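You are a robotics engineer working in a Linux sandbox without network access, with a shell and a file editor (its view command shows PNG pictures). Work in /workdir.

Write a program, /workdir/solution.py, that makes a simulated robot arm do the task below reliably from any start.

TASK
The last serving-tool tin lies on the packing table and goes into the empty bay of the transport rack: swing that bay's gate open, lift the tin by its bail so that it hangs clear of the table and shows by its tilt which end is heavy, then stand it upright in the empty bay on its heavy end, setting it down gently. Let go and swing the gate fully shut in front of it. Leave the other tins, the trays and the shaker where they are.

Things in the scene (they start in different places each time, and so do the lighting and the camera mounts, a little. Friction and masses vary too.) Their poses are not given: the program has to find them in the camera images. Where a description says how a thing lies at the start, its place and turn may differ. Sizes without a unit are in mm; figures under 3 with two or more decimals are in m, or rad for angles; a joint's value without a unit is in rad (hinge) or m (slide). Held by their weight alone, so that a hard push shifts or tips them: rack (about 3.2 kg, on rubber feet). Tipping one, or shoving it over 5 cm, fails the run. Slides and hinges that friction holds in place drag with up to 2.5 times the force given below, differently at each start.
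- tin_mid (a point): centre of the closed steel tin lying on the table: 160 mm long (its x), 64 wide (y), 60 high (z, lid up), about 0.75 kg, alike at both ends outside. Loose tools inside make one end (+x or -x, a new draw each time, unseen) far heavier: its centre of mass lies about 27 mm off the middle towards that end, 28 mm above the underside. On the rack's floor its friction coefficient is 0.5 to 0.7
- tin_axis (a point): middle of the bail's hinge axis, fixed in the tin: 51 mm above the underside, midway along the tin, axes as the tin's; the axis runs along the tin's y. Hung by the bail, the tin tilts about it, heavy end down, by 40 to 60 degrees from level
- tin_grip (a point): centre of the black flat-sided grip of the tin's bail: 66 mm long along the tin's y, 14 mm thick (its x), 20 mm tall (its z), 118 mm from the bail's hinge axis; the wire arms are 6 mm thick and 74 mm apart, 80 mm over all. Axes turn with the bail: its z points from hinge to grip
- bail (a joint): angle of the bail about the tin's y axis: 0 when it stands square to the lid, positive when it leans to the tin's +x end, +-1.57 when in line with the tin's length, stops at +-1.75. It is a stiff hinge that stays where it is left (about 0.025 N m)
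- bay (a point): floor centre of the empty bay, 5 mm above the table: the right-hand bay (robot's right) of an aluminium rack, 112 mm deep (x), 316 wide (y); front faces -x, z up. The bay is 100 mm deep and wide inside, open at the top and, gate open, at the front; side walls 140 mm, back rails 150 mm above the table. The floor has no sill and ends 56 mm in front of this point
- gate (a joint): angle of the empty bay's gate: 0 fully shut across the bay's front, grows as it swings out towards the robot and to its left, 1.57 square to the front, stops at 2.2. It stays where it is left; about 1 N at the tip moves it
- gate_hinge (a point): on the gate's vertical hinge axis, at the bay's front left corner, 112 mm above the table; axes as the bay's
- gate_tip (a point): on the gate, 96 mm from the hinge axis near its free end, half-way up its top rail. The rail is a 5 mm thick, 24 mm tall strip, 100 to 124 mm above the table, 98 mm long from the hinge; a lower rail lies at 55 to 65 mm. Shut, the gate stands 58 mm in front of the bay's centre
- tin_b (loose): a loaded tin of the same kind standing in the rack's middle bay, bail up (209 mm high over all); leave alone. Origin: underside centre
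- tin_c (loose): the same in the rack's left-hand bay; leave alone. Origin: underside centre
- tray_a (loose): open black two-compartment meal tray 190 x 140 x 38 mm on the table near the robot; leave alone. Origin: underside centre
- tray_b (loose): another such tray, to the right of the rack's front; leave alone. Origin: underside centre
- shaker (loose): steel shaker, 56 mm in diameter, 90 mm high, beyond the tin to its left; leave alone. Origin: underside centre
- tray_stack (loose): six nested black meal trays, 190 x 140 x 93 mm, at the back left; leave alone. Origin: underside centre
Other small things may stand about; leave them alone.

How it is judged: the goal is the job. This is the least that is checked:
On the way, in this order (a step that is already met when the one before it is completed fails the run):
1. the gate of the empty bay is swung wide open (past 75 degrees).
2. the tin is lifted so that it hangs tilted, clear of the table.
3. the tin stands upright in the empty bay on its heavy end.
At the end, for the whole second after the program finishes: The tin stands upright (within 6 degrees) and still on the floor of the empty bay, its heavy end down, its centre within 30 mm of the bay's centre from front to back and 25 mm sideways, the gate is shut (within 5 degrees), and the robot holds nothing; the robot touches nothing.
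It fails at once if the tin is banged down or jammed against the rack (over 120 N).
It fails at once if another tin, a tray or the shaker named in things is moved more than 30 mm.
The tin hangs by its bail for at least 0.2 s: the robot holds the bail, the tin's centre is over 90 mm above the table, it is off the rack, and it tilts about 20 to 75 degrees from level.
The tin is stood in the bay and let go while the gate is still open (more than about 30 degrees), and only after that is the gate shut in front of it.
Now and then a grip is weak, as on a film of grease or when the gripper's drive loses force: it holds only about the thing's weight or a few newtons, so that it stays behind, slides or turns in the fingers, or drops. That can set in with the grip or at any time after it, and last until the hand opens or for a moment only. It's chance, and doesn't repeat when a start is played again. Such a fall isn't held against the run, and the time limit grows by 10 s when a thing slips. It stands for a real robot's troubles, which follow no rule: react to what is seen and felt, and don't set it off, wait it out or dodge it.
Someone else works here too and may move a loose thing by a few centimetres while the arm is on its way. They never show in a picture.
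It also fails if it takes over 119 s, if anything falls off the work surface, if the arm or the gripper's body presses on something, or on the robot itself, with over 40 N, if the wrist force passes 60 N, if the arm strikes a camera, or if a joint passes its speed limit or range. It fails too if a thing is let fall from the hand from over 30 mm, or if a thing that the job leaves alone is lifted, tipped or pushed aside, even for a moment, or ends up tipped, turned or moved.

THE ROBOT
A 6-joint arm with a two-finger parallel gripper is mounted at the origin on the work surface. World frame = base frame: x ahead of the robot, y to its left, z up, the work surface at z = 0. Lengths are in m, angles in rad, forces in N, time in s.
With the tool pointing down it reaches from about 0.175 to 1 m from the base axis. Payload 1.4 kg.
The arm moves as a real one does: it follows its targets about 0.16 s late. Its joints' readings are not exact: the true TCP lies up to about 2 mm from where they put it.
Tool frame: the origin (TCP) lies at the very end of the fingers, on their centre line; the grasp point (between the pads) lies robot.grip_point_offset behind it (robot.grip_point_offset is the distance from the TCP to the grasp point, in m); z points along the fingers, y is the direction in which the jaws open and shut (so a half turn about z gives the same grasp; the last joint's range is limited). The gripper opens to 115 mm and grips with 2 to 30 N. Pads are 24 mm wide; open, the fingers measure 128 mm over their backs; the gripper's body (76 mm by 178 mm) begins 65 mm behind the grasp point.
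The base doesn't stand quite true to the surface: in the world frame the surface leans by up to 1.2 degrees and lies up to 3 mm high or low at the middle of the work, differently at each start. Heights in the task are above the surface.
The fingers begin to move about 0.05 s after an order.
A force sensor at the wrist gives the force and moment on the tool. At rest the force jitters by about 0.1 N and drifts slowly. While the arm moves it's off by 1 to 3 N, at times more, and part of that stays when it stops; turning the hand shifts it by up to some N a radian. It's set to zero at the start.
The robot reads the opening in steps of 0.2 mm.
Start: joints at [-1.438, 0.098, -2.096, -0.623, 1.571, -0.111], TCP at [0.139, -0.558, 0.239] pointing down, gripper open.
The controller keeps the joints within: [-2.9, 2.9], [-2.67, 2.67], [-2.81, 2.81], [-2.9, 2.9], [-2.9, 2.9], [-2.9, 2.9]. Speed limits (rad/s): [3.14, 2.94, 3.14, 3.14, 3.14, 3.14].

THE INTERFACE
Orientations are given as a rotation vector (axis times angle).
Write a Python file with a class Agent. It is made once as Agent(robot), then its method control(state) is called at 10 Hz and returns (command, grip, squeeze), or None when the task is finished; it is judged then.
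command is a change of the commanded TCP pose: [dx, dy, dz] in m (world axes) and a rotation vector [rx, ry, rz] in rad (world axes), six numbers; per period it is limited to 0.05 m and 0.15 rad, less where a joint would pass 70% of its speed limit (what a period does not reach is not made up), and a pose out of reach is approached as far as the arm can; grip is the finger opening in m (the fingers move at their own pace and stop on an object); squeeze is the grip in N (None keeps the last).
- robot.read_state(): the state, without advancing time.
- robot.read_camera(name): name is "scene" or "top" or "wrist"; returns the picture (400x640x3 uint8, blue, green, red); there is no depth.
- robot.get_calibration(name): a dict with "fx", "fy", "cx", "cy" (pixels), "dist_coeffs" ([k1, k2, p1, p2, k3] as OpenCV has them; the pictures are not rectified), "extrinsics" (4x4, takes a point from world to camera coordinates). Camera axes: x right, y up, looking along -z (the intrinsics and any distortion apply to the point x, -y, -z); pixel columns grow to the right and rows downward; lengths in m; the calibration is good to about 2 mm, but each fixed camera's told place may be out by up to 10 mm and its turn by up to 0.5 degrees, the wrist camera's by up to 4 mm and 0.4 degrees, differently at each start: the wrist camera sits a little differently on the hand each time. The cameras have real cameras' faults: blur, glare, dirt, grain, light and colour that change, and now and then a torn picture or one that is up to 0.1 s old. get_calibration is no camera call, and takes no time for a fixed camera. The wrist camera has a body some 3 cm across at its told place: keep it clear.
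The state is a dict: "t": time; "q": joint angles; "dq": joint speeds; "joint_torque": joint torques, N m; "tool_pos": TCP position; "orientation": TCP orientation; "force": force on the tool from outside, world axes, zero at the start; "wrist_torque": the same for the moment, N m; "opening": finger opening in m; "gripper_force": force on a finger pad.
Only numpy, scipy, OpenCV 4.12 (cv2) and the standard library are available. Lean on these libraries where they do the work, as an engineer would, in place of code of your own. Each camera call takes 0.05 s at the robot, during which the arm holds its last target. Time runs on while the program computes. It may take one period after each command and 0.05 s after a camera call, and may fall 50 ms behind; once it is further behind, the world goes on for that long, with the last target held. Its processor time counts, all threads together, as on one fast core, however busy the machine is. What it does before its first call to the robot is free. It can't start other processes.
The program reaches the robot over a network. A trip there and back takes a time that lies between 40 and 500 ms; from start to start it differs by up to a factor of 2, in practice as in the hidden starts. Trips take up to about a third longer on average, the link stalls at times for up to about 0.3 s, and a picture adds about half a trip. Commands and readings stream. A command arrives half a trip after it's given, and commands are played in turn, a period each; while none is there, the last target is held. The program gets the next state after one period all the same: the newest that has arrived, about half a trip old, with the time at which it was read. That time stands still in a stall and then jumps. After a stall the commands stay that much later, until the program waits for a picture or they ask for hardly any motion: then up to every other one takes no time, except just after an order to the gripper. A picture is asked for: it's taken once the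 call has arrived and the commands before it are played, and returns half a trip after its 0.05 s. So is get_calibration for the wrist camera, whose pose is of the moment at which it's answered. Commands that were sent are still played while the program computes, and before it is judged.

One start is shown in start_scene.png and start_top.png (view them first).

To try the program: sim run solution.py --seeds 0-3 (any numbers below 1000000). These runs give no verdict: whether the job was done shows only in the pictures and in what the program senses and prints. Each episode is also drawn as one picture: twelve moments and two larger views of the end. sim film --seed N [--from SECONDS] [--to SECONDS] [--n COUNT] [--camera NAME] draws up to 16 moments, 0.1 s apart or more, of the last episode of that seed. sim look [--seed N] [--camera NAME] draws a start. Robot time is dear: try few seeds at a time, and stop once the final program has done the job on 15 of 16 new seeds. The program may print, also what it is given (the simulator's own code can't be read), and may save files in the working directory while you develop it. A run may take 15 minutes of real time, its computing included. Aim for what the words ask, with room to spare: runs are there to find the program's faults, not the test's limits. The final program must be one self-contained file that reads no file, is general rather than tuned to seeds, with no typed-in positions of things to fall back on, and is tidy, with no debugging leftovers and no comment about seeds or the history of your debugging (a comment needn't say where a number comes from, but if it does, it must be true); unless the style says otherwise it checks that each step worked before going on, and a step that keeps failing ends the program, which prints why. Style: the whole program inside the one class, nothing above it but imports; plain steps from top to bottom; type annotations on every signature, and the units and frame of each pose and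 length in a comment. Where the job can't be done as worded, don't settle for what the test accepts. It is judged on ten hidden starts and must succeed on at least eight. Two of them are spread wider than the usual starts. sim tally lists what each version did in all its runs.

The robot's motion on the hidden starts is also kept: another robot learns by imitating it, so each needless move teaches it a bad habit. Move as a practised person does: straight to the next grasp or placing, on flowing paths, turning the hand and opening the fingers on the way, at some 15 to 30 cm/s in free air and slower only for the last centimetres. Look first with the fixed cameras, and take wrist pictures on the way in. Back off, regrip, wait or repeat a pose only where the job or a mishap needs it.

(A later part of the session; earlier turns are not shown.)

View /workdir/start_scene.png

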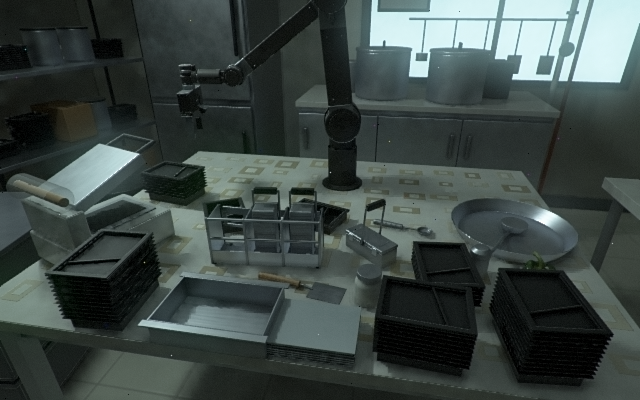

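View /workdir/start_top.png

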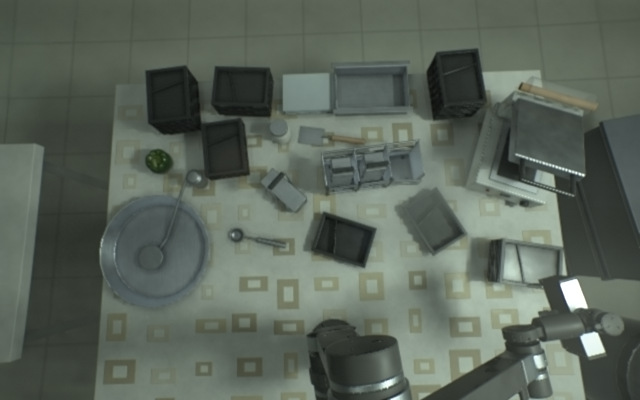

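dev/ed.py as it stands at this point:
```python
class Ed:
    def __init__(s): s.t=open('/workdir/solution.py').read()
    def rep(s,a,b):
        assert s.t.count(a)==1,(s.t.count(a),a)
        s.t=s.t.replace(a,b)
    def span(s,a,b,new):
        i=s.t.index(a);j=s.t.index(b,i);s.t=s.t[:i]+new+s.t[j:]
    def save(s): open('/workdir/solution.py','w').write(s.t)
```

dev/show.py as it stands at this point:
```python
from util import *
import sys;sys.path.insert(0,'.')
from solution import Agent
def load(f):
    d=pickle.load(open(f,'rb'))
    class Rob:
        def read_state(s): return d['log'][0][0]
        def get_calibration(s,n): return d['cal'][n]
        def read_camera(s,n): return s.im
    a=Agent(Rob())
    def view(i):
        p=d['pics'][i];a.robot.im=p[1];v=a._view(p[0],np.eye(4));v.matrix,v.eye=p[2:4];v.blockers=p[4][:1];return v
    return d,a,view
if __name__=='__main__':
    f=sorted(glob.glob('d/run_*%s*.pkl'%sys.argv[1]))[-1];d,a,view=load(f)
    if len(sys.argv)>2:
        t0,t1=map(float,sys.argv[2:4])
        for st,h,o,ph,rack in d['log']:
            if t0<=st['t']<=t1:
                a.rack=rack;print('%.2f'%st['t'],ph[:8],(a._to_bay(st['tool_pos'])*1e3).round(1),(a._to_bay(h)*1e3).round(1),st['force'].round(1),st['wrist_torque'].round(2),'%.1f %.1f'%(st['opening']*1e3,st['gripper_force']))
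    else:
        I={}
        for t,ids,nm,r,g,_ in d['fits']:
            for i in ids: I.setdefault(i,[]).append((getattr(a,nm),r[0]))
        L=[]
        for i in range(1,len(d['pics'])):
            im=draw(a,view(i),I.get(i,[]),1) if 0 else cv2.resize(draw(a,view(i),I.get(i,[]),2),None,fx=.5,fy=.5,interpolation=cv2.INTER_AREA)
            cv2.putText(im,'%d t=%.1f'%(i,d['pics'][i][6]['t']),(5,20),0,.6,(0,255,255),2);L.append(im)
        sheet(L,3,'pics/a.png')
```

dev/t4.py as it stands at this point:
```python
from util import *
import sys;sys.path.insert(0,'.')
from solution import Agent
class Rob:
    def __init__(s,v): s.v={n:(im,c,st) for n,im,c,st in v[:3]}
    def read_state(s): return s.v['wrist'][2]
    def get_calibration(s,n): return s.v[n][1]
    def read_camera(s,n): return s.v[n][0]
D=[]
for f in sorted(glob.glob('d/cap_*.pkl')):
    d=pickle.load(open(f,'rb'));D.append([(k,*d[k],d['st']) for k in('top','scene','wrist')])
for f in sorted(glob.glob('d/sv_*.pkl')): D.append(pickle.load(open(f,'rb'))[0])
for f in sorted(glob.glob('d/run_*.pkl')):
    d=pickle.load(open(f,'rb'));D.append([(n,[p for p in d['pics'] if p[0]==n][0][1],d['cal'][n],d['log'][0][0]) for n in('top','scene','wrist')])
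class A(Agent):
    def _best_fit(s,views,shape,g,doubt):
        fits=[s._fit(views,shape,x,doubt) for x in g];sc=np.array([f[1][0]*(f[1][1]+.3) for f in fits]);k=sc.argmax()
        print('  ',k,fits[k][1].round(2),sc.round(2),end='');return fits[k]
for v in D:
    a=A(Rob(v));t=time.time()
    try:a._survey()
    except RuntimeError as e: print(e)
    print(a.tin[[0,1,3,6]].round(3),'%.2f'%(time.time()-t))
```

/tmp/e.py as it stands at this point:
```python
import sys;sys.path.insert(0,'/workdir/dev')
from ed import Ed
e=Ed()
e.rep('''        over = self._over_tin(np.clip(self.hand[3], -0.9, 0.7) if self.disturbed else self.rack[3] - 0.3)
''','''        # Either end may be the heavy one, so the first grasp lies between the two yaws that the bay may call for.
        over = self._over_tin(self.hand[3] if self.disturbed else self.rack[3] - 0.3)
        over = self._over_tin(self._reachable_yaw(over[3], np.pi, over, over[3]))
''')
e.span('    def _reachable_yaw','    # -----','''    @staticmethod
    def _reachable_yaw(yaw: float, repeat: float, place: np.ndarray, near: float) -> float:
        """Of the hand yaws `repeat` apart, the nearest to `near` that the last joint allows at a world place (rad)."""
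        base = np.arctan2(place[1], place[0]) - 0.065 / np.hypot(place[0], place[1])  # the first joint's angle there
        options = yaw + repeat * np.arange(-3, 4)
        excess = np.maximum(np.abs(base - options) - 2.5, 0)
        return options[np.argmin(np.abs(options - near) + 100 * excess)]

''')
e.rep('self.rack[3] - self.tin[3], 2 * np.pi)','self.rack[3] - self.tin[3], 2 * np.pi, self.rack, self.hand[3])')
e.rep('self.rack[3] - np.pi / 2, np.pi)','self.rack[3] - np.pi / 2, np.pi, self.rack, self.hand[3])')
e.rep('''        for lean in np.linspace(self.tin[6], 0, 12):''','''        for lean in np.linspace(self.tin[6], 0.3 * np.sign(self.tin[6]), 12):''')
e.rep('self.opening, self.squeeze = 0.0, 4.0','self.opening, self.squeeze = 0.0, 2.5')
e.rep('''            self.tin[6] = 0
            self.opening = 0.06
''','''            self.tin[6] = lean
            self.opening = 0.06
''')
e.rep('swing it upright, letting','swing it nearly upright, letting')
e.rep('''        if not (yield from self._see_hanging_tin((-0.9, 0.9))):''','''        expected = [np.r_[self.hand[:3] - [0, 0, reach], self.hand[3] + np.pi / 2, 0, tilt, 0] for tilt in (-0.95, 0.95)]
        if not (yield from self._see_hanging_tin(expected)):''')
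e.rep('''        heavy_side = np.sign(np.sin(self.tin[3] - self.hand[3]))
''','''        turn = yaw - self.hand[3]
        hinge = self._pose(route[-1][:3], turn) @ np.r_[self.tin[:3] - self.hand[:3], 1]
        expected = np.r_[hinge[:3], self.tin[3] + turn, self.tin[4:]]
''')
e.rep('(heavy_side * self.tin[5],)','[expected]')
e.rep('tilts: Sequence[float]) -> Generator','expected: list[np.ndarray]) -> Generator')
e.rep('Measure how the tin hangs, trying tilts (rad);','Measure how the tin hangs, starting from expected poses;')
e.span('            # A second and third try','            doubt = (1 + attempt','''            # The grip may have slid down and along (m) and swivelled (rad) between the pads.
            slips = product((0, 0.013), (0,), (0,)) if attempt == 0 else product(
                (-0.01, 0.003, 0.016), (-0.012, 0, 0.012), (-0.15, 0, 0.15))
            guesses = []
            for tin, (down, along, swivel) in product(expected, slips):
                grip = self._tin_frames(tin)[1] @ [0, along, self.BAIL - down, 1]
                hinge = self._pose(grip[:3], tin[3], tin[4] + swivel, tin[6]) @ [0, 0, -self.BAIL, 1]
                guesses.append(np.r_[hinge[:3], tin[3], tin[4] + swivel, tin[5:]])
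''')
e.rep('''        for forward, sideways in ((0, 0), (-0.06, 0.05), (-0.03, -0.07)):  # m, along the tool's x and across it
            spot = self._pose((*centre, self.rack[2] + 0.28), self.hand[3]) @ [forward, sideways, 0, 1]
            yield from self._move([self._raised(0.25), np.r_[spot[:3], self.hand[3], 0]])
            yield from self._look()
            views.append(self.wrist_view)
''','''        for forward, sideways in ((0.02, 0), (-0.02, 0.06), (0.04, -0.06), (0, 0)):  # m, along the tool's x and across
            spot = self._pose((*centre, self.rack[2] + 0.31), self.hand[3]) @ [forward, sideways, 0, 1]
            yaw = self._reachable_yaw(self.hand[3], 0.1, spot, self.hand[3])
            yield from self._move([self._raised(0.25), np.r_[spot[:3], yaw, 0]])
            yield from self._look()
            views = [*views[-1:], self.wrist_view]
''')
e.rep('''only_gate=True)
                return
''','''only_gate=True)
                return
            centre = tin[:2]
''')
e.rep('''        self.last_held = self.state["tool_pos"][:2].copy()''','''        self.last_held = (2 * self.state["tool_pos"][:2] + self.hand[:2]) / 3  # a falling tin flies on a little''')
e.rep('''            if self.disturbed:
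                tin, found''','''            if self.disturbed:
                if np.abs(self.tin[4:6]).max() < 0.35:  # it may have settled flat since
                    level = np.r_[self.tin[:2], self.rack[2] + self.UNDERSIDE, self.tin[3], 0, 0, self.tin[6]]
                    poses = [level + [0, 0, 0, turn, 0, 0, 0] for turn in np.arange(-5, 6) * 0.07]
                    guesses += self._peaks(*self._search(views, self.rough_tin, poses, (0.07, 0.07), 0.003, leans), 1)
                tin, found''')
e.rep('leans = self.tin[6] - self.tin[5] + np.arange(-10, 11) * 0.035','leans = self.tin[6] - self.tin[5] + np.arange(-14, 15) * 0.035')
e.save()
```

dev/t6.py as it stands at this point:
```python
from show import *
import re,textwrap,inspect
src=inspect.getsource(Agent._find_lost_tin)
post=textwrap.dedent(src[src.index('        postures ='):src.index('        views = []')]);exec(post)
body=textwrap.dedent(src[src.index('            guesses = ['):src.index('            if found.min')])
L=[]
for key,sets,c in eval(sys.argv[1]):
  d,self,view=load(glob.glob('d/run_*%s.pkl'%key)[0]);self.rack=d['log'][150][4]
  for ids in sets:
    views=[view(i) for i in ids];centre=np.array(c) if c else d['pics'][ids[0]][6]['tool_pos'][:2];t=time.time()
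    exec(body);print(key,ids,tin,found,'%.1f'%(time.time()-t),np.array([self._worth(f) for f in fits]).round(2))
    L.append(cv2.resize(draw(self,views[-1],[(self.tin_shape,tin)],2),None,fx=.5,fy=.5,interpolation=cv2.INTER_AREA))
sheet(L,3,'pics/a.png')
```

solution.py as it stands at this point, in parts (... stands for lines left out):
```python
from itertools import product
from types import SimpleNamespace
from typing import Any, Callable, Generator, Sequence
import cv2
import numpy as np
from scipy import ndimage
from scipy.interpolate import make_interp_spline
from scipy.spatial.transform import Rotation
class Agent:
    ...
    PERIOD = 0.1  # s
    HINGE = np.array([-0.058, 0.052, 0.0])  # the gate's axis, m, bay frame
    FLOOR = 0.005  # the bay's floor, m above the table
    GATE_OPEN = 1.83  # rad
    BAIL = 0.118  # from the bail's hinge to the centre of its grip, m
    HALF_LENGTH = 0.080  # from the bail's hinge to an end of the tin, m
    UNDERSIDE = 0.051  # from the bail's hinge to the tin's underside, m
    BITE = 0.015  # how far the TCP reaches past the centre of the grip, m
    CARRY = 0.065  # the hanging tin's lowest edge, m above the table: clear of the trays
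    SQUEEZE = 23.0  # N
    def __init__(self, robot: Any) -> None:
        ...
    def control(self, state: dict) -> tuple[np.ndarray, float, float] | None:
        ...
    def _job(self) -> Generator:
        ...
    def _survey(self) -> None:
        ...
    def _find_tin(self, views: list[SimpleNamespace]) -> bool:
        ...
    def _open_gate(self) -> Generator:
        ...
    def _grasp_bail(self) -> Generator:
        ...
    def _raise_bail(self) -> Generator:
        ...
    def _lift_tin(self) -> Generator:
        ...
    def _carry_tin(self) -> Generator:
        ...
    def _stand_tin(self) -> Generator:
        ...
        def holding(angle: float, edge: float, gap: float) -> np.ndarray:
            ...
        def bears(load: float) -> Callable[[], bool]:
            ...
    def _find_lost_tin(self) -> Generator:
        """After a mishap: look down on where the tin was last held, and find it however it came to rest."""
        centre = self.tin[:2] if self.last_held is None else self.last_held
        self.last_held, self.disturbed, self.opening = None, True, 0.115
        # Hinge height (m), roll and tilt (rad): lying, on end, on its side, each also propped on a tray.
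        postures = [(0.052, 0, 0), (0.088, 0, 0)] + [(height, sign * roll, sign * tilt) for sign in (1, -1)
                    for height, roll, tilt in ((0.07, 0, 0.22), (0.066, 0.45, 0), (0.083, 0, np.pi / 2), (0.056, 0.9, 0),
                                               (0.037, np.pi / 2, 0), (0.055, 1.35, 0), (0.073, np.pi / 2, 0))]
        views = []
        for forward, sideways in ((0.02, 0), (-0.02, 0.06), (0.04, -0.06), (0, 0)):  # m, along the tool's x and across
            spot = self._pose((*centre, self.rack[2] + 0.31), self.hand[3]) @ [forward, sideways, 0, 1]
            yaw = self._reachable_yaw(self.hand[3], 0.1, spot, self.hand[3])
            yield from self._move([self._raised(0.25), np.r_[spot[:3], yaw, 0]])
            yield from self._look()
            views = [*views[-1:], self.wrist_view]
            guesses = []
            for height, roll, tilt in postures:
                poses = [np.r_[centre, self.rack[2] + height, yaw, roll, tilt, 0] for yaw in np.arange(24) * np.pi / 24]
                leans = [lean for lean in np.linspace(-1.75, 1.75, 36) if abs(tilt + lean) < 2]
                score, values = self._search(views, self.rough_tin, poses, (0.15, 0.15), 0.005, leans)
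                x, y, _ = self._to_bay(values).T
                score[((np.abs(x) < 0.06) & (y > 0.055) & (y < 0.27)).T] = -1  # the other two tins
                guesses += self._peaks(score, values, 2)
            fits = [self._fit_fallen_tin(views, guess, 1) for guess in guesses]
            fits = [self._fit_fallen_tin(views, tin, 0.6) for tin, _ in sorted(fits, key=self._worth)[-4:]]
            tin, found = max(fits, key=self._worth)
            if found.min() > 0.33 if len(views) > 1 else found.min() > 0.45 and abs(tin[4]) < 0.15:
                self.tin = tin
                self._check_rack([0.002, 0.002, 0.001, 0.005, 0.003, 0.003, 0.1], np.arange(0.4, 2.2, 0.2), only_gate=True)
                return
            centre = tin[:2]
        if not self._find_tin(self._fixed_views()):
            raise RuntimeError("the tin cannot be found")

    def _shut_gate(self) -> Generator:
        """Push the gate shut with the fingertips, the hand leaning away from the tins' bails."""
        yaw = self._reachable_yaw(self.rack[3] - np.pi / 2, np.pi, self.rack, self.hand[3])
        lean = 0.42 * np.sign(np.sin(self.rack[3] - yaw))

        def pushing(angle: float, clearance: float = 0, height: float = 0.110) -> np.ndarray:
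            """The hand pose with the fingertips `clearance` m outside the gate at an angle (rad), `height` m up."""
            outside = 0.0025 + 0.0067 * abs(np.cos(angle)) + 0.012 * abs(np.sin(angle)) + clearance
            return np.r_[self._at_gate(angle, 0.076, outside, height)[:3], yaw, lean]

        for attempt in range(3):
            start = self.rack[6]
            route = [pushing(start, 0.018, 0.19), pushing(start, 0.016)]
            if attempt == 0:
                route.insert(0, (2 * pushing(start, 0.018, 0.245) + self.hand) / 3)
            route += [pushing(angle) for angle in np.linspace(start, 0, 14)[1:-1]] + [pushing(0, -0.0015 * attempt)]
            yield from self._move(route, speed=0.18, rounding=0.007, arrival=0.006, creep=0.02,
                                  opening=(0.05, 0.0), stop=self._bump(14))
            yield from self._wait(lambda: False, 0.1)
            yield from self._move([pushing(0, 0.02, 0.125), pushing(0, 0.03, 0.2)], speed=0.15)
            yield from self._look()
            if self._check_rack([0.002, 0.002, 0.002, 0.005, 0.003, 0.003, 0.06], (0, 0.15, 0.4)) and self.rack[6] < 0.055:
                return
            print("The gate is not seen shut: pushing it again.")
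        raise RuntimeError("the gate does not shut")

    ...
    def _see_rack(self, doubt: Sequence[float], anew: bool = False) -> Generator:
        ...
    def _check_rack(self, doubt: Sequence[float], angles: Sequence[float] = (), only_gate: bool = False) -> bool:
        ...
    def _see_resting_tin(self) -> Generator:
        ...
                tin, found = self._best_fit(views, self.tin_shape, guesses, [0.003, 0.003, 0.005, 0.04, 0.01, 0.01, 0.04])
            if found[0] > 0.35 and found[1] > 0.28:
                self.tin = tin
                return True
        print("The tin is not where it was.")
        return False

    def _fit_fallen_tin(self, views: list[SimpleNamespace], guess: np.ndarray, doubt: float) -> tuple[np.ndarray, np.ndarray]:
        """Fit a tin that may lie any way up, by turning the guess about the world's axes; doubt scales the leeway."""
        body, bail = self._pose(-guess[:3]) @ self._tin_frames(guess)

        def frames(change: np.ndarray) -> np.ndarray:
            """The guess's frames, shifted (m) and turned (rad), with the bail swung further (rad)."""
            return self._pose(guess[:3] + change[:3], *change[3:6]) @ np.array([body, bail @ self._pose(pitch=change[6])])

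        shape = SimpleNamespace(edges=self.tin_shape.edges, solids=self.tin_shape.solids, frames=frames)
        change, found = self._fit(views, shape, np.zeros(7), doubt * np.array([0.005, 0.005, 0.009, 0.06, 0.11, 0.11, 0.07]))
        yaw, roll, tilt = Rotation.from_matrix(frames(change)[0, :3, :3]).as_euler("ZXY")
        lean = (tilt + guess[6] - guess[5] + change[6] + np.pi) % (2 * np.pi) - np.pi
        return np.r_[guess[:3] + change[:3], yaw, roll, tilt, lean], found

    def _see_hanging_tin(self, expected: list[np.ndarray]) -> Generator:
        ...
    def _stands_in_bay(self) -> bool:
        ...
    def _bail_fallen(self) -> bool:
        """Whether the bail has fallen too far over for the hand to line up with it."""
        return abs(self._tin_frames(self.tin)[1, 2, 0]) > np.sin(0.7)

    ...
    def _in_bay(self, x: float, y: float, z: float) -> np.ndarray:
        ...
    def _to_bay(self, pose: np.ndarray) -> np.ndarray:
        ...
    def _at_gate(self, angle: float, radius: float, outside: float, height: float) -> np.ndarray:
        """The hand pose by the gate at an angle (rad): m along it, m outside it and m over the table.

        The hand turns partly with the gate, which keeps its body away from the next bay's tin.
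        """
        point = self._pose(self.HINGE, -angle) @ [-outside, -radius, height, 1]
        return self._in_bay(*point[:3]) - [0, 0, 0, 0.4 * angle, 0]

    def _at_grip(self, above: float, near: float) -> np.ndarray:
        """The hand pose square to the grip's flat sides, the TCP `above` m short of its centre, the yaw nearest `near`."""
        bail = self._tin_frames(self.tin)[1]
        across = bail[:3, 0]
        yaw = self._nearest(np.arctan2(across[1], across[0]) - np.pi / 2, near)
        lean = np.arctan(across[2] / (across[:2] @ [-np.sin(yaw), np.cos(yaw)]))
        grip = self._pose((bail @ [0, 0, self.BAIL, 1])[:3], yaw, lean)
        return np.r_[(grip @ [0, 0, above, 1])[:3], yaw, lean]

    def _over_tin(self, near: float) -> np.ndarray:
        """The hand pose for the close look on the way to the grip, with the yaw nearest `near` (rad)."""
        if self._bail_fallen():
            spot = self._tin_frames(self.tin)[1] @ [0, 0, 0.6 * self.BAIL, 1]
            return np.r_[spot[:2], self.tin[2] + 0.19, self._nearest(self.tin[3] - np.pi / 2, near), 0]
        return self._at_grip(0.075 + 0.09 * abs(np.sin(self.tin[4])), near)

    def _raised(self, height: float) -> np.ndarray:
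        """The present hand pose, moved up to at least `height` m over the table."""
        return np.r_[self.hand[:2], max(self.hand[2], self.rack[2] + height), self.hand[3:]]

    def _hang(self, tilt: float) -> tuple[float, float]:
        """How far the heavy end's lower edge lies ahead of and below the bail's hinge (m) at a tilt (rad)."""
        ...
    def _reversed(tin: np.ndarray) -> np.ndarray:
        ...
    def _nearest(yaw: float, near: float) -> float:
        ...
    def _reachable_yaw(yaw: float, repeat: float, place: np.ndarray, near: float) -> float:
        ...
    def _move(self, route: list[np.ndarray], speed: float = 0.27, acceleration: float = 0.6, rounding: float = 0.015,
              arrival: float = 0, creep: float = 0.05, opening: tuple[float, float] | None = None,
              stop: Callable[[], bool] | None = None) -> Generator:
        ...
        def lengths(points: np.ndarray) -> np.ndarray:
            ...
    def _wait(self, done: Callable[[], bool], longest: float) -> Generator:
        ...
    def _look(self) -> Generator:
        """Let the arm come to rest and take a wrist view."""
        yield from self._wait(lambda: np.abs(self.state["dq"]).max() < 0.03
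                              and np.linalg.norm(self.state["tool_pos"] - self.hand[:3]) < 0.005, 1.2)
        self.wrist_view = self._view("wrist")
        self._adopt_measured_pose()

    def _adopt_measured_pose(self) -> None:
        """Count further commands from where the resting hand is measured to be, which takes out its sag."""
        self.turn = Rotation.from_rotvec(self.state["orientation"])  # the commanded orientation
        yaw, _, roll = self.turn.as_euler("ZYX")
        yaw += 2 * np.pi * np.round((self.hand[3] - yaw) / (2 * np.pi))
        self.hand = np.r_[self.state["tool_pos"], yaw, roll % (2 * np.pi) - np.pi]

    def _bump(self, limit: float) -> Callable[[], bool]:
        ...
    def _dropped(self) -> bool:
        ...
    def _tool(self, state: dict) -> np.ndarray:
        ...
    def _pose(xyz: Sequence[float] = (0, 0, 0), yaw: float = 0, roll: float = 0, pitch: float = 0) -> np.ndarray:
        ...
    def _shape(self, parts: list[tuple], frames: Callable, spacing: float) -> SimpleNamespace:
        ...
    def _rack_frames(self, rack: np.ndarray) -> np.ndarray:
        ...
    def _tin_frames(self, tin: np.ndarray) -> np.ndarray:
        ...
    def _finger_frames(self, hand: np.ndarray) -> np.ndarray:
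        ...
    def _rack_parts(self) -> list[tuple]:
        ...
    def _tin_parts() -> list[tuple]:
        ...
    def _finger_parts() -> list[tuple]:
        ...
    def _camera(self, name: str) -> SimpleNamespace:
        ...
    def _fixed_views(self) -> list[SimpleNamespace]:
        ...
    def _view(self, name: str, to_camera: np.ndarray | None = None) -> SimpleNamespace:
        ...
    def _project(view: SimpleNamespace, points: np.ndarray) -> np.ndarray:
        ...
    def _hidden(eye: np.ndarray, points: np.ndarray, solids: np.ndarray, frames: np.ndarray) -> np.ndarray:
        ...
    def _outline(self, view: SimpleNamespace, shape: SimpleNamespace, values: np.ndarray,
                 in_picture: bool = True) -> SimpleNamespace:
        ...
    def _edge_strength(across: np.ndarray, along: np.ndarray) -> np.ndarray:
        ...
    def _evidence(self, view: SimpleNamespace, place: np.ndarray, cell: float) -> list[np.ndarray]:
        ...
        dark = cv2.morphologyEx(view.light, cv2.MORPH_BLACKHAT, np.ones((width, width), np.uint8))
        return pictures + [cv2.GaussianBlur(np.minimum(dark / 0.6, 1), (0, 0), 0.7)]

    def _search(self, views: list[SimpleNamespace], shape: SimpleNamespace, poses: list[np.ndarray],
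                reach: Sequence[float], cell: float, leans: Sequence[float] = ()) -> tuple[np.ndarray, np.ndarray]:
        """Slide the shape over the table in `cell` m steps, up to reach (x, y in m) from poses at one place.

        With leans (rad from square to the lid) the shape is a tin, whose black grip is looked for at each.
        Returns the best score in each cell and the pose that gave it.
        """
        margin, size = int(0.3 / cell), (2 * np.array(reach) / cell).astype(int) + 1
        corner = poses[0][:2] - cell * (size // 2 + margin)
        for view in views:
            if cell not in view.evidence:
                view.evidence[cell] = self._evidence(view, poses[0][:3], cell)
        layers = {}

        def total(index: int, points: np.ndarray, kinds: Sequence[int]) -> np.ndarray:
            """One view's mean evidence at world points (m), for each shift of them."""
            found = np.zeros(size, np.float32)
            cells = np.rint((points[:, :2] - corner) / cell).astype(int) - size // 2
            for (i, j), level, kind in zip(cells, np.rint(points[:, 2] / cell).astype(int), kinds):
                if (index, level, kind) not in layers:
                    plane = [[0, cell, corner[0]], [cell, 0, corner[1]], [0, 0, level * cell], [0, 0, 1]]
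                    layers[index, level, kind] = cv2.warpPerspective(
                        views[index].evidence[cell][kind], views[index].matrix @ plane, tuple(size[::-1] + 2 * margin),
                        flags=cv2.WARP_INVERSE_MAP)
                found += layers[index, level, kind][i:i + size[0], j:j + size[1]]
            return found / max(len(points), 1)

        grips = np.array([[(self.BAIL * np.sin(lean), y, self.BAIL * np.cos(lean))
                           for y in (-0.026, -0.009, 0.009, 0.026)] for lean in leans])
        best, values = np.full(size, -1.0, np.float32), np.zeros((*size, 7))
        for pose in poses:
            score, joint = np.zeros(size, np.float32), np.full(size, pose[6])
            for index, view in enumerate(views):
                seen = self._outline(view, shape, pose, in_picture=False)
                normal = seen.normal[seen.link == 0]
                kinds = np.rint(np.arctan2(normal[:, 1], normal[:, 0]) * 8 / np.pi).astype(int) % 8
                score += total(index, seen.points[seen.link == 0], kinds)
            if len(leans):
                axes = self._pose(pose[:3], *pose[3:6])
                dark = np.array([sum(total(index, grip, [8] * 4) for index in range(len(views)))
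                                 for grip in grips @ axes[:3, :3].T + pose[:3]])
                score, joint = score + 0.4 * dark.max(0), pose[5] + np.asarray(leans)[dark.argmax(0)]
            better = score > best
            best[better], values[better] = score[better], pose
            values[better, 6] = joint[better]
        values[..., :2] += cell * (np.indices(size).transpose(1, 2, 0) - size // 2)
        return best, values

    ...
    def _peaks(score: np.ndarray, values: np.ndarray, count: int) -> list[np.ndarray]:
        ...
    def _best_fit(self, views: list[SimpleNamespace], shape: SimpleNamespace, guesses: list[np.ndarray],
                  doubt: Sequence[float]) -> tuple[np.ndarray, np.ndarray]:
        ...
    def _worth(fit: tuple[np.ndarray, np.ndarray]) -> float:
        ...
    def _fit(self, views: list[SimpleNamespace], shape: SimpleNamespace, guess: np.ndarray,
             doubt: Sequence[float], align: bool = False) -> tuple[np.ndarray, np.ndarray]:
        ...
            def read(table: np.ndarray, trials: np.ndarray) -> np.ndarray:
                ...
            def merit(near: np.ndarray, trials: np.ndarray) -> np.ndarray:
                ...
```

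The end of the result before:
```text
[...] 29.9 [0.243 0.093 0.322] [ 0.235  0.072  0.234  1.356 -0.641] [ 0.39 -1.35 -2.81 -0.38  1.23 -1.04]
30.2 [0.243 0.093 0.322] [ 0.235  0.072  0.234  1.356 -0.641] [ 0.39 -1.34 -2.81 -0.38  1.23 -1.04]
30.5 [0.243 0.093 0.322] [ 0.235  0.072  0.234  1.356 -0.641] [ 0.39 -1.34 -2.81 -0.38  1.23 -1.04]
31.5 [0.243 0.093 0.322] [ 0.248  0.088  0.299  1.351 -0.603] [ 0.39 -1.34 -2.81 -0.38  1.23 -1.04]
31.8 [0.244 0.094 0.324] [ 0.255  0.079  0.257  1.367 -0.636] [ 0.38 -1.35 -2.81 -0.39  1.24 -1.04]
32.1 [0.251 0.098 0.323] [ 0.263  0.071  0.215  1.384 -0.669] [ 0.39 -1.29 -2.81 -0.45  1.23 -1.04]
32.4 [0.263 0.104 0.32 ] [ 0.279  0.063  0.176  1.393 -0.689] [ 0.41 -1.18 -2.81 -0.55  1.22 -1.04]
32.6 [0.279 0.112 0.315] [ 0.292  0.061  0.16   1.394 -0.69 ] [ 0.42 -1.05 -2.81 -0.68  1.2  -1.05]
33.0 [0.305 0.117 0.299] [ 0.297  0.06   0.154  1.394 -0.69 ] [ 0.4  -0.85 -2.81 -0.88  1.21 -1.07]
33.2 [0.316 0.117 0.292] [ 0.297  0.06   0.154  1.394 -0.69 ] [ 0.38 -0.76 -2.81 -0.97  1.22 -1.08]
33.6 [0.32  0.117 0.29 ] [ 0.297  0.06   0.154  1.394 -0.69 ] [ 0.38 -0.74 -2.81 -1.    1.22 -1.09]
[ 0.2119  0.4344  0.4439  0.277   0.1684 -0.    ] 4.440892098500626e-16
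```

```bash
cd /workdir; cat > /tmp/e.py <<'E'
import sys;sys.path.insert(0,'/workdir/dev')
from ed import Ed
e=Ed()
e.span('    def _at_grip','    def _over_tin','''    def _at_grip(self, above: float, near: float) -> np.ndarray:
        """The hand pose with the TCP `above` m short of the grip's centre and the yaw nearest `near` (rad).

        The hand leans to lie square to the grip's flat sides, up to 0.5 rad and as far as the elbow allows.
        """
        bail = self._tin_frames(self.tin)[1]
        across = bail[:3, 0]
        yaw = self._nearest(np.arctan2(across[1], across[0]) - np.pi / 2, near)
        square = np.arctan(across[2] / (across[:2] @ [-np.sin(yaw), np.cos(yaw)]))
        for lean in np.linspace(np.clip(square, -0.5, 0.5), 0, 6):
            grip = self._pose((bail @ [0, 0, self.BAIL, 1])[:3], yaw, lean)
            hand = np.r_[(grip @ [0, 0, above, 1])[:3], yaw, lean]
            if self._in_reach(hand):
                break
        return hand

''')
e.rep('''        return abs(self._tin_frames(self.tin)[1, 2, 0]) > np.sin(0.7)''','''        slant = np.arcsin(abs(self._tin_frames(self.tin)[1, 2, 0]))
        return slant - abs(self._at_grip(-self.BITE, 0)[4]) > 0.25''')
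e.rep('0.3 * np.sign(self.tin[6]), 12)','0.15 * np.sign(self.tin[6]), 12)')
e.rep('''    @staticmethod
    def _reachable_yaw''','''    def _in_reach(self, hand: np.ndarray) -> bool:
        """Whether a hand pose is far enough from the shoulder for the elbow, which cannot fold flat."""
        back = self._pose(hand[:3], hand[3], hand[4])
        wrist = (back @ [0, 0, 0.212, 1])[:3]  # the arm's lengths here, in m, are fitted to its joint readings
        radius = np.hypot(wrist[0], wrist[1])
        pitch = np.arctan2(-back[:2, 2] @ wrist[:2] / radius, back[2, 2])
        return np.hypot(radius - 0.007 - 0.168 * np.cos(pitch), wrist[2] - 0.277 - 0.168 * np.sin(pitch)) > 0.155

    @staticmethod
    def _reachable_yaw''')
e.rep('''        lean = 0.42 * np.sign(np.sin(self.rack[3] - yaw))
''','''        side = np.sign(np.sin(self.rack[3] - yaw))
''')
e.rep('''            return np.r_[self._at_gate(angle, 0.076, outside, height)[:3], yaw, lean]''','''            lean = side * np.interp(angle, (0.2, 1.4), (0.42, 0.2))
            return np.r_[self._at_gate(angle, 0.076, outside, height)[:3], yaw, lean]''')
e.span('        # Hinge height (m), roll','        views = []','''        yield from self._settle()
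''')
e.span('            guesses = []\n            for height, roll','            fits = [self._fit_fallen_tin(views, tin, 0.6)','''            fits = [self._fit_fallen_tin(views, guess, 1) for guess in self._fallen_guesses(centre)]
''')
e.rep('    def _fit_fallen_tin','''    def _fallen_guesses(self, centre: np.ndarray) -> list[np.ndarray]:
        """Likely tin poses around a place (x, y in m) in the last wrist view, for each way the tin can rest."""
        corners = self.tin_shape.edges[self.tin_shape.edges[:, 0] == 0, 1:4]
        # The slope of its length and the roll about it, rad: lying or on its side, perhaps on a tray, or on end.
        postures = [*product((0, 0.24, -0.24), (0, 0.45, -0.45, 0.95, -0.95, 1.4, -1.4)), (np.pi / 2, 0), (-np.pi / 2, 0)]
        guesses = []
        for slope, roll in postures:
            turn = Rotation.from_euler("YX", [slope, roll])
            height = self.rack[2] + 0.006 - turn.apply(corners)[:, 2].min()
            poses = [np.r_[centre, height, turn.as_euler("ZXY") + [yaw, 0, 0], 0] for yaw in np.arange(24) * np.pi / 24]
            leans = [lean for lean in np.linspace(-1.75, 1.75, 36)
                     if height + self.BAIL * turn.apply([np.sin(lean), 0, np.cos(lean)])[2] > 0.01]
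            score, values = self._search([self.wrist_view], self.rough_tin, poses, (0.15, 0.15), 0.005, leans)
            x, y, _ = self._to_bay(values).T
            score[((np.abs(x) < 0.06) & (y > 0.055) & (y < 0.27)).T] = -1  # the other two tins
            guesses += self._peaks(score, values, 2)
        return guesses

    def _fit_fallen_tin''')
e.span('    def _look','    def _adopt','''    def _settle(self) -> Generator:
        """Let the arm come to rest."""
        yield from self._wait(lambda: np.abs(self.state["dq"]).max() < 0.03
                              and np.linalg.norm(self.state["tool_pos"] - self.hand[:3]) < 0.005, 1.2)

    def _look(self) -> Generator:
        """Let the arm come to rest and take a wrist view."""
        yield from self._settle()
        self.wrist_view = self._view("wrist")
        self._adopt_measured_pose()

''')
e.rep('''        yield from self._settle()
        views = []''','''        yield from self._settle()
        self._adopt_measured_pose()
        views = []''')
e.span('        def total(index','        values[..., :2] += cell','''        def total(index: int, points: np.ndarray, kinds: np.ndarray) -> np.ndarray:
            """One view's mean evidence over each group of world points (m), for each shift of them."""
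            found = np.zeros((len(points), *size), np.float32)
            cells = np.rint((points - [*corner, 0]) / cell).astype(int) - [*size // 2, 0]
            for sums, places, group in zip(found, cells.tolist(), kinds.tolist()):
                for (i, j, level), kind in zip(places, group):
                    if (index, level, kind) not in layers:
                        plane = [[0, cell, corner[0]], [cell, 0, corner[1]], [0, 0, level * cell], [0, 0, 1]]
                        layers[index, level, kind] = cv2.warpPerspective(
                            views[index].evidence[cell][kind], views[index].matrix @ plane,
                            tuple(size[::-1] + 2 * margin), flags=cv2.WARP_INVERSE_MAP)
                    sums += layers[index, level, kind][i:i + size[0], j:j + size[1]]
            return found / max(points.shape[1], 1)

        def direction(normals: np.ndarray) -> np.ndarray:
            """Which of the eight edge pictures goes with each normal in the picture."""
            return np.rint(np.arctan2(normals[..., 1], normals[..., 0]) * 8 / np.pi).astype(int) % 8

        # Four points on the grip and three on each arm, m in the bail's frame, then in the tin's for each lean.
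        marks = [(0, y, self.BAIL) for y in (-0.026, -0.009, 0.009, 0.026)]
        marks += [(0, y, z) for y in (-0.037, 0.037) for z in (0.04, 0.07, 0.1)]
        bails = np.array([Rotation.from_euler("y", lean).apply(marks) for lean in leans])
        best, values = np.full(size, -1.0, np.float32), np.zeros((*size, 7))
        for pose in poses:
            score, joint = 0, np.full(size, pose[6])
            for index, view in enumerate(views):
                seen = self._outline(view, shape, pose, in_picture=False)
                body = seen.link == 0
                score = score + total(index, seen.points[None, body], direction(seen.normal[None, body]))
                if len(leans):
                    points = bails @ self._pose(pose[:3], *pose[3:6])[:3, :3].T + pose[:3]
                    arms = self._project(view, points[:, [6, 9]]) - self._project(view, points[:, [4, 7]])
                    kinds = np.c_[np.full((len(leans), 4), 8), np.repeat(direction(arms[..., ::-1] * [1, -1]), 3, axis=1)]
                    score = score + 0.9 * total(index, points, kinds)
            if len(leans):
                joint = pose[5] + np.asarray(leans)[score.argmax(0)]
            better = score.max(0) > best
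            best[better], values[better] = score.max(0)[better], pose
            values[better, 6] = joint[better]
''')
e.rep('whose black grip is looked for at each','whose bail is looked for at each')
e.save()
E
python3 /tmp/e.py; cat > dev/t6.py <<'E'
from show import *
L=[]
for key,sets in eval(sys.argv[1]):
  d,a,view=load(glob.glob('d/run_*%s.pkl'%key)[0]);a.rack=d['log'][150][4]
  for ids in sets:
    views=[view(i) for i in ids];centre=d['pics'][ids[0]][6]['tool_pos'][:2];t=time.time();a.wrist_view=views[-1]
    fits=[a._fit_fallen_tin(views,g,1) for g in a._fallen_guesses(centre)]
    fits=[a._fit_fallen_tin(views,tin,.6) for tin,_ in sorted(fits,key=a._worth)[-4:]];tin,found=max(fits,key=a._worth)
    print(key,ids,tin,found,'%.1f'%(time.time()-t),np.array([a._worth(f) for f in fits]).round(2))
    L.append(cv2.resize(draw(a,views[-1],[(a.tin_shape,tin)],2),None,fx=.5,fy=.5,interpolation=cv2.INTER_AREA))
sheet(L,3,'pics/a.png')
E
python3 dev/t6.py "[('3785',[[7],[7,8],[8,9]]),('6705',[[7],[7,8],[8,9]]),('2404',[[7],[7,8]]),('5490',[[7],[7,8]]),('8480',[[7],[7,12]]),('1053',[[7]]),('2530',[[6]]),('9922',[[7]])]"; python3 dev/t4.py
```

View /workdir/pics/a.png

```text
3785 [7] [ 0.489   0.0521  0.101   2.9429 -0.2704  0.2232 -0.0982] [0.4702 0.4268] 3.9 [0.27 0.29 0.29 0.33]
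3785 [7, 8] [ 0.4492 -0.0267  0.0576 -0.3508  1.2343  1.3977  2.9318] [0.5625 0.2028] 5.0 [0.21 0.21 0.23 0.25]
3785 [8, 9] [ 0.45   -0.027   0.0624 -0.4325  1.1859  1.4923  0.3223] [0.4885 0.463 ] 5.1 [0.17 0.18 0.19 0.36]
6705 [7] [ 0.3276 -0.1029  0.059  -2.2141  1.1574 -1.1696 -0.2484] [0.4996 0.5166] 3.6 [0.26 0.3  0.39 0.39]
6705 [7, 8] [ 0.3282 -0.1023  0.0588 -2.2393  1.1633 -1.1424 -0.2199] [0.494  0.4853] 5.0 [0.19 0.2  0.37 0.37]
6705 [8, 9] [ 0.3284 -0.1023  0.0596 -2.2407  1.1595 -1.1445 -0.2215] [0.455  0.4896] 4.9 [0.2  0.2  0.2  0.35]
2404 [7] [ 0.3209  0.0599  0.0369  0.2338 -1.4352 -0.1405 -1.1925] [0.6337 0.413 ] 3.6 [0.27 0.31 0.42 0.41]
2404 [7, 8] [ 0.32    0.0601  0.0342  0.6283 -1.4198  0.2486 -0.8348] [0.5842 0.4906] 5.1 [0.19 0.17 0.44 0.42]
5490 [7] [ 0.35    0.0232  0.07    2.8079  0.1506 -0.0317  0.6493] [0.6769 0.6141] 3.7 [0.37 0.39 0.5  0.59]
5490 [7, 8] [0.3501 0.0234 0.07   2.8076 0.157  0.005  0.6527] [0.5733 0.5731] 4.9 [0.24 0.28 0.47 0.48]
8480 [7] [ 0.328   0.049   0.083   2.1232  0.0251  1.459  -0.0924] [0.5635 0.4874] 3.4 [0.29 0.42 0.4  0.41]
8480 [7, 12] [ 0.3693 -0.0099  0.0862  2.1146  0.0864  0.0759  1.1388] [0.4661 0.2372] 4.8 [0.18 0.2  0.22 0.23]
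1053 [7] [ 0.4458  0.1912  0.0794  2.6039  0.0006 -1.5977 -0.6065] [0.5115 0.6557] 3.6 [0.29 0.32 0.09 0.48]
2530 [6] [ 0.5109  0.1956  0.0488  2.6864  0.0216  0.0007 -0.9985] [0.6126 0.4885] 3.7 [0.35 0.37 0.43 0.46]
9922 [7] [ 0.4434  0.0931  0.0661  1.5683  0.0513  0.0875 -0.8756] [0.6139 0.5369] 3.7 [0.42 0.44 0.47 0.49]
   0 [0.52 0.45] [0.39 0.25 0.09 0.39 0.13 0.21]   0 [0.36 0.59] [0.32 0.19 0.06 0.16 0.06 0.1  0.17 0.11][ 0.529  0.262  2.246 -0.087] 1.27
   3 [0.52 0.51] [0.41 0.17 0.21 0.42 0.22 0.14]   0 [0.5  0.55] [0.42 0.2  0.17 0.1  0.1  0.11 0.27 0.15][ 0.5    0.179  2.887 -0.182] 1.32
   3 [0.5  0.52] [0.41 0.16 0.17 0.41 0.23 0.21]   0 [0.49 0.76] [0.51 0.29 0.17 0.31 0.16 0.26 0.24 0.28][ 0.533  0.209  0.124 -0.13 ] 1.22
   0 [0.54 0.57] [0.47 0.25 0.1  0.47 0.21 0.25]   0 [0.46 0.72] [0.47 0.13 0.2  0.22 0.21 0.15 0.07 0.14][0.511 0.197 2.897 0.272] 1.25
   3 [0.51 0.47] [0.39 0.13 0.09 0.39 0.12 0.22]   0 [0.45 0.64] [0.42 0.17 0.15 0.15 0.17 0.06 0.17 0.16][0.375 0.275 2.993 0.125] 1.19
   0 [0.46 0.5 ] [0.37 0.08 0.09 0.35 0.18 0.23]   0 [0.52 0.65] [0.49 0.11 0.17 0.06 0.1  0.13 0.11 0.12][ 0.476  0.297  1.93  -0.275] 1.22
   0 [0.49 0.35] [0.32 0.14 0.23 0.31 0.21 0.11]   0 [0.6  0.69] [0.59 0.24 0.18 0.18 0.13 0.11 0.17 0.18][ 0.399  0.273  1.385 -0.044] 1.21
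   3 [0.53 0.52] [0.43 0.1  0.12 0.43 0.26 0.16]   0 [0.41 0.61] [0.38 0.19 0.19 0.2  0.2  0.25 0.21 0.23][0.393 0.277 0.076 0.165] 1.15
   3 [0.44 0.33] [0.15 0.11 0.28 0.28 0.2  0.12]   0 [0.51 0.52] [0.42 0.17 0.12 0.07 0.16 0.15 0.11 0.08][0.481 0.278 1.221 0.155] 1.20
   0 [0.48 0.48] [0.37 0.07 0.13 0.37 0.21 0.2 ]   0 [0.4  0.46] [0.3  0.13 0.07 0.03 0.15 0.14 0.18 0.15][0.409 0.255 2.218 0.135] 1.20
   3 [0.5  0.52] [0.4  0.17 0.17 0.41 0.26 0.22]   0 [0.49 0.76] [0.52 0.3  0.17 0.17 0.3  0.23 0.1  0.1 ][ 0.532  0.209  0.126 -0.133] 1.19
   3 [0.5 0.5] [0.37 0.2  0.09 0.4  0.19 0.24]   0 [0.35 0.58] [0.31 0.21 0.07 0.14 0.05 0.17 0.1  0.18][ 0.528  0.258  2.254 -0.083] 1.17
   3 [0.52 0.49] [0.39 0.18 0.21 0.41 0.2  0.16]   0 [0.49 0.55] [0.41 0.21 0.18 0.19 0.1  0.2  0.14 0.07][ 0.505  0.177  2.884 -0.155] 1.21
   3 [0.54 0.55] [0.46 0.23 0.11 0.46 0.21 0.24]   0 [0.47 0.73] [0.48 0.16 0.22 0.23 0.21 0.08 0.2  0.18][0.511 0.198 2.895 0.271] 1.22
   0 [0.5  0.46] [0.38 0.15 0.09 0.37 0.12 0.22]   0 [0.46 0.63] [0.43 0.18 0.15 0.24 0.18 0.13 0.08 0.12][0.371 0.278 2.99  0.115] 1.22
   0 [0.46 0.51] [0.37 0.07 0.11 0.35 0.18 0.37]   0 [0.52 0.65] [0.49 0.12 0.16 0.08 0.13 0.12 0.11 0.15][ 0.473  0.299  1.928 -0.278] 1.22
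   3 [0.49 0.34] [0.31 0.14 0.24 0.32 0.2  0.11]   0 [0.59 0.7 ] [0.59 0.17 0.18 0.24 0.13 0.13 0.11 0.16][ 0.399  0.273  1.382 -0.045] 1.20
   1 [0.46 0.34] [0.15 0.29 0.11 0.28 0.2  0.13]   0 [0.5  0.51] [0.41 0.17 0.13 0.16 0.13 0.07 0.11 0.17][0.477 0.277 1.213 0.156] 1.19
   0 [0.54 0.51] [0.44 0.12 0.12 0.43 0.26 0.15]   0 [0.42 0.61] [0.39 0.2  0.19 0.2  0.25 0.23 0.14 0.17][0.392 0.277 0.072 0.166] 1.17
   3 [0.48 0.48] [0.36 0.07 0.12 0.37 0.21 0.21]   0 [0.39 0.48] [0.31 0.06 0.15 0.15 0.15 0.13 0.1  0.03][0.404 0.264 2.205 0.122] 1.20
   3 [0.51 0.48] [0.39 0.1  0.09 0.39 0.22 0.23]   0 [0.43 0.57] [0.38 0.16 0.17 0.15 0.16 0.11 0.13 0.13][ 0.47   0.298  2.584 -0.158] 1.19
   3 [0.47 0.44] [0.34 0.11 0.16 0.35 0.14 0.11]   0 [0.46 0.7 ] [0.46 0.13 0.07 0.17 0.19 0.18 0.18 0.17][0.416 0.235 2.577 0.026] 1.20
   3 [0.49 0.46] [0.36 0.21 0.17 0.37 0.21 0.19]   0 [0.5  0.66] [0.49 0.17 0.18 0.1  0.16 0.13 0.2  0.15][0.463 0.231 2.692 0.159] 1.22
   0 [0.43 0.61] [0.39 0.11 0.12 0.39 0.18 0.12]   0 [0.49 0.45] [0.36 0.16 0.1  0.19 0.12 0.08 0.05 0.13][0.513 0.125 1.835 0.302] 1.25
   3 [0.49 0.46] [0.36 0.21 0.17 0.37 0.21 0.19]   0 [0.5  0.66] [0.49 0.17 0.18 0.1  0.16 0.13 0.2  0.15][0.463 0.231 2.692 0.159] 1.23
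   3 [0.51 0.48] [0.39 0.1  0.09 0.39 0.22 0.23]   0 [0.43 0.57] [0.38 0.16 0.17 0.15 0.16 0.11 0.13 0.13][ 0.47   0.298  2.584 -0.158] 1.18
   0 [0.5  0.44] [0.37 0.11 0.13 0.37 0.26 0.15]   0 [0.47 0.5 ] [0.38 0.19 0.07 0.16 0.12 0.06 0.09 0.14][0.458 0.288 2.127 0.137] 1.16
   0 [0.43 0.61] [0.39 0.11 0.12 0.39 0.18 0.12]   0 [0.49 0.45] [0.36 0.16 0.1  0.19 0.12 0.08 0.05 0.13][0.513 0.125 1.835 0.302] 1.17
   3 [0.49 0.46] [0.36 0.21 0.17 0.37 0.21 0.19]   0 [0.5  0.66] [0.49 0.17 0.18 0.1  0.16 0.13 0.2  0.15][0.463 0.231 2.692 0.159] 1.19
   0 [0.5  0.44] [0.37 0.11 0.13 0.37 0.26 0.15]   0 [0.47 0.5 ] [0.38 0.19 0.07 0.16 0.12 0.06 0.09 0.14][0.458 0.288 2.127 0.137] 1.19
   0 [0.43 0.61] [0.39 0.11 0.12 0.39 0.18 0.12]   0 [0.49 0.45] [0.36 0.16 0.1  0.19 0.12 0.08 0.05 0.13][0.513 0.125 1.835 0.302] 1.20
   3 [0.51 0.48] [0.39 0.1  0.09 0.39 0.22 0.23]   0 [0.43 0.57] [0.38 0.16 0.17 0.15 0.16 0.11 0.13 0.13][ 0.47   0.298  2.584 -0.158] 1.17
```

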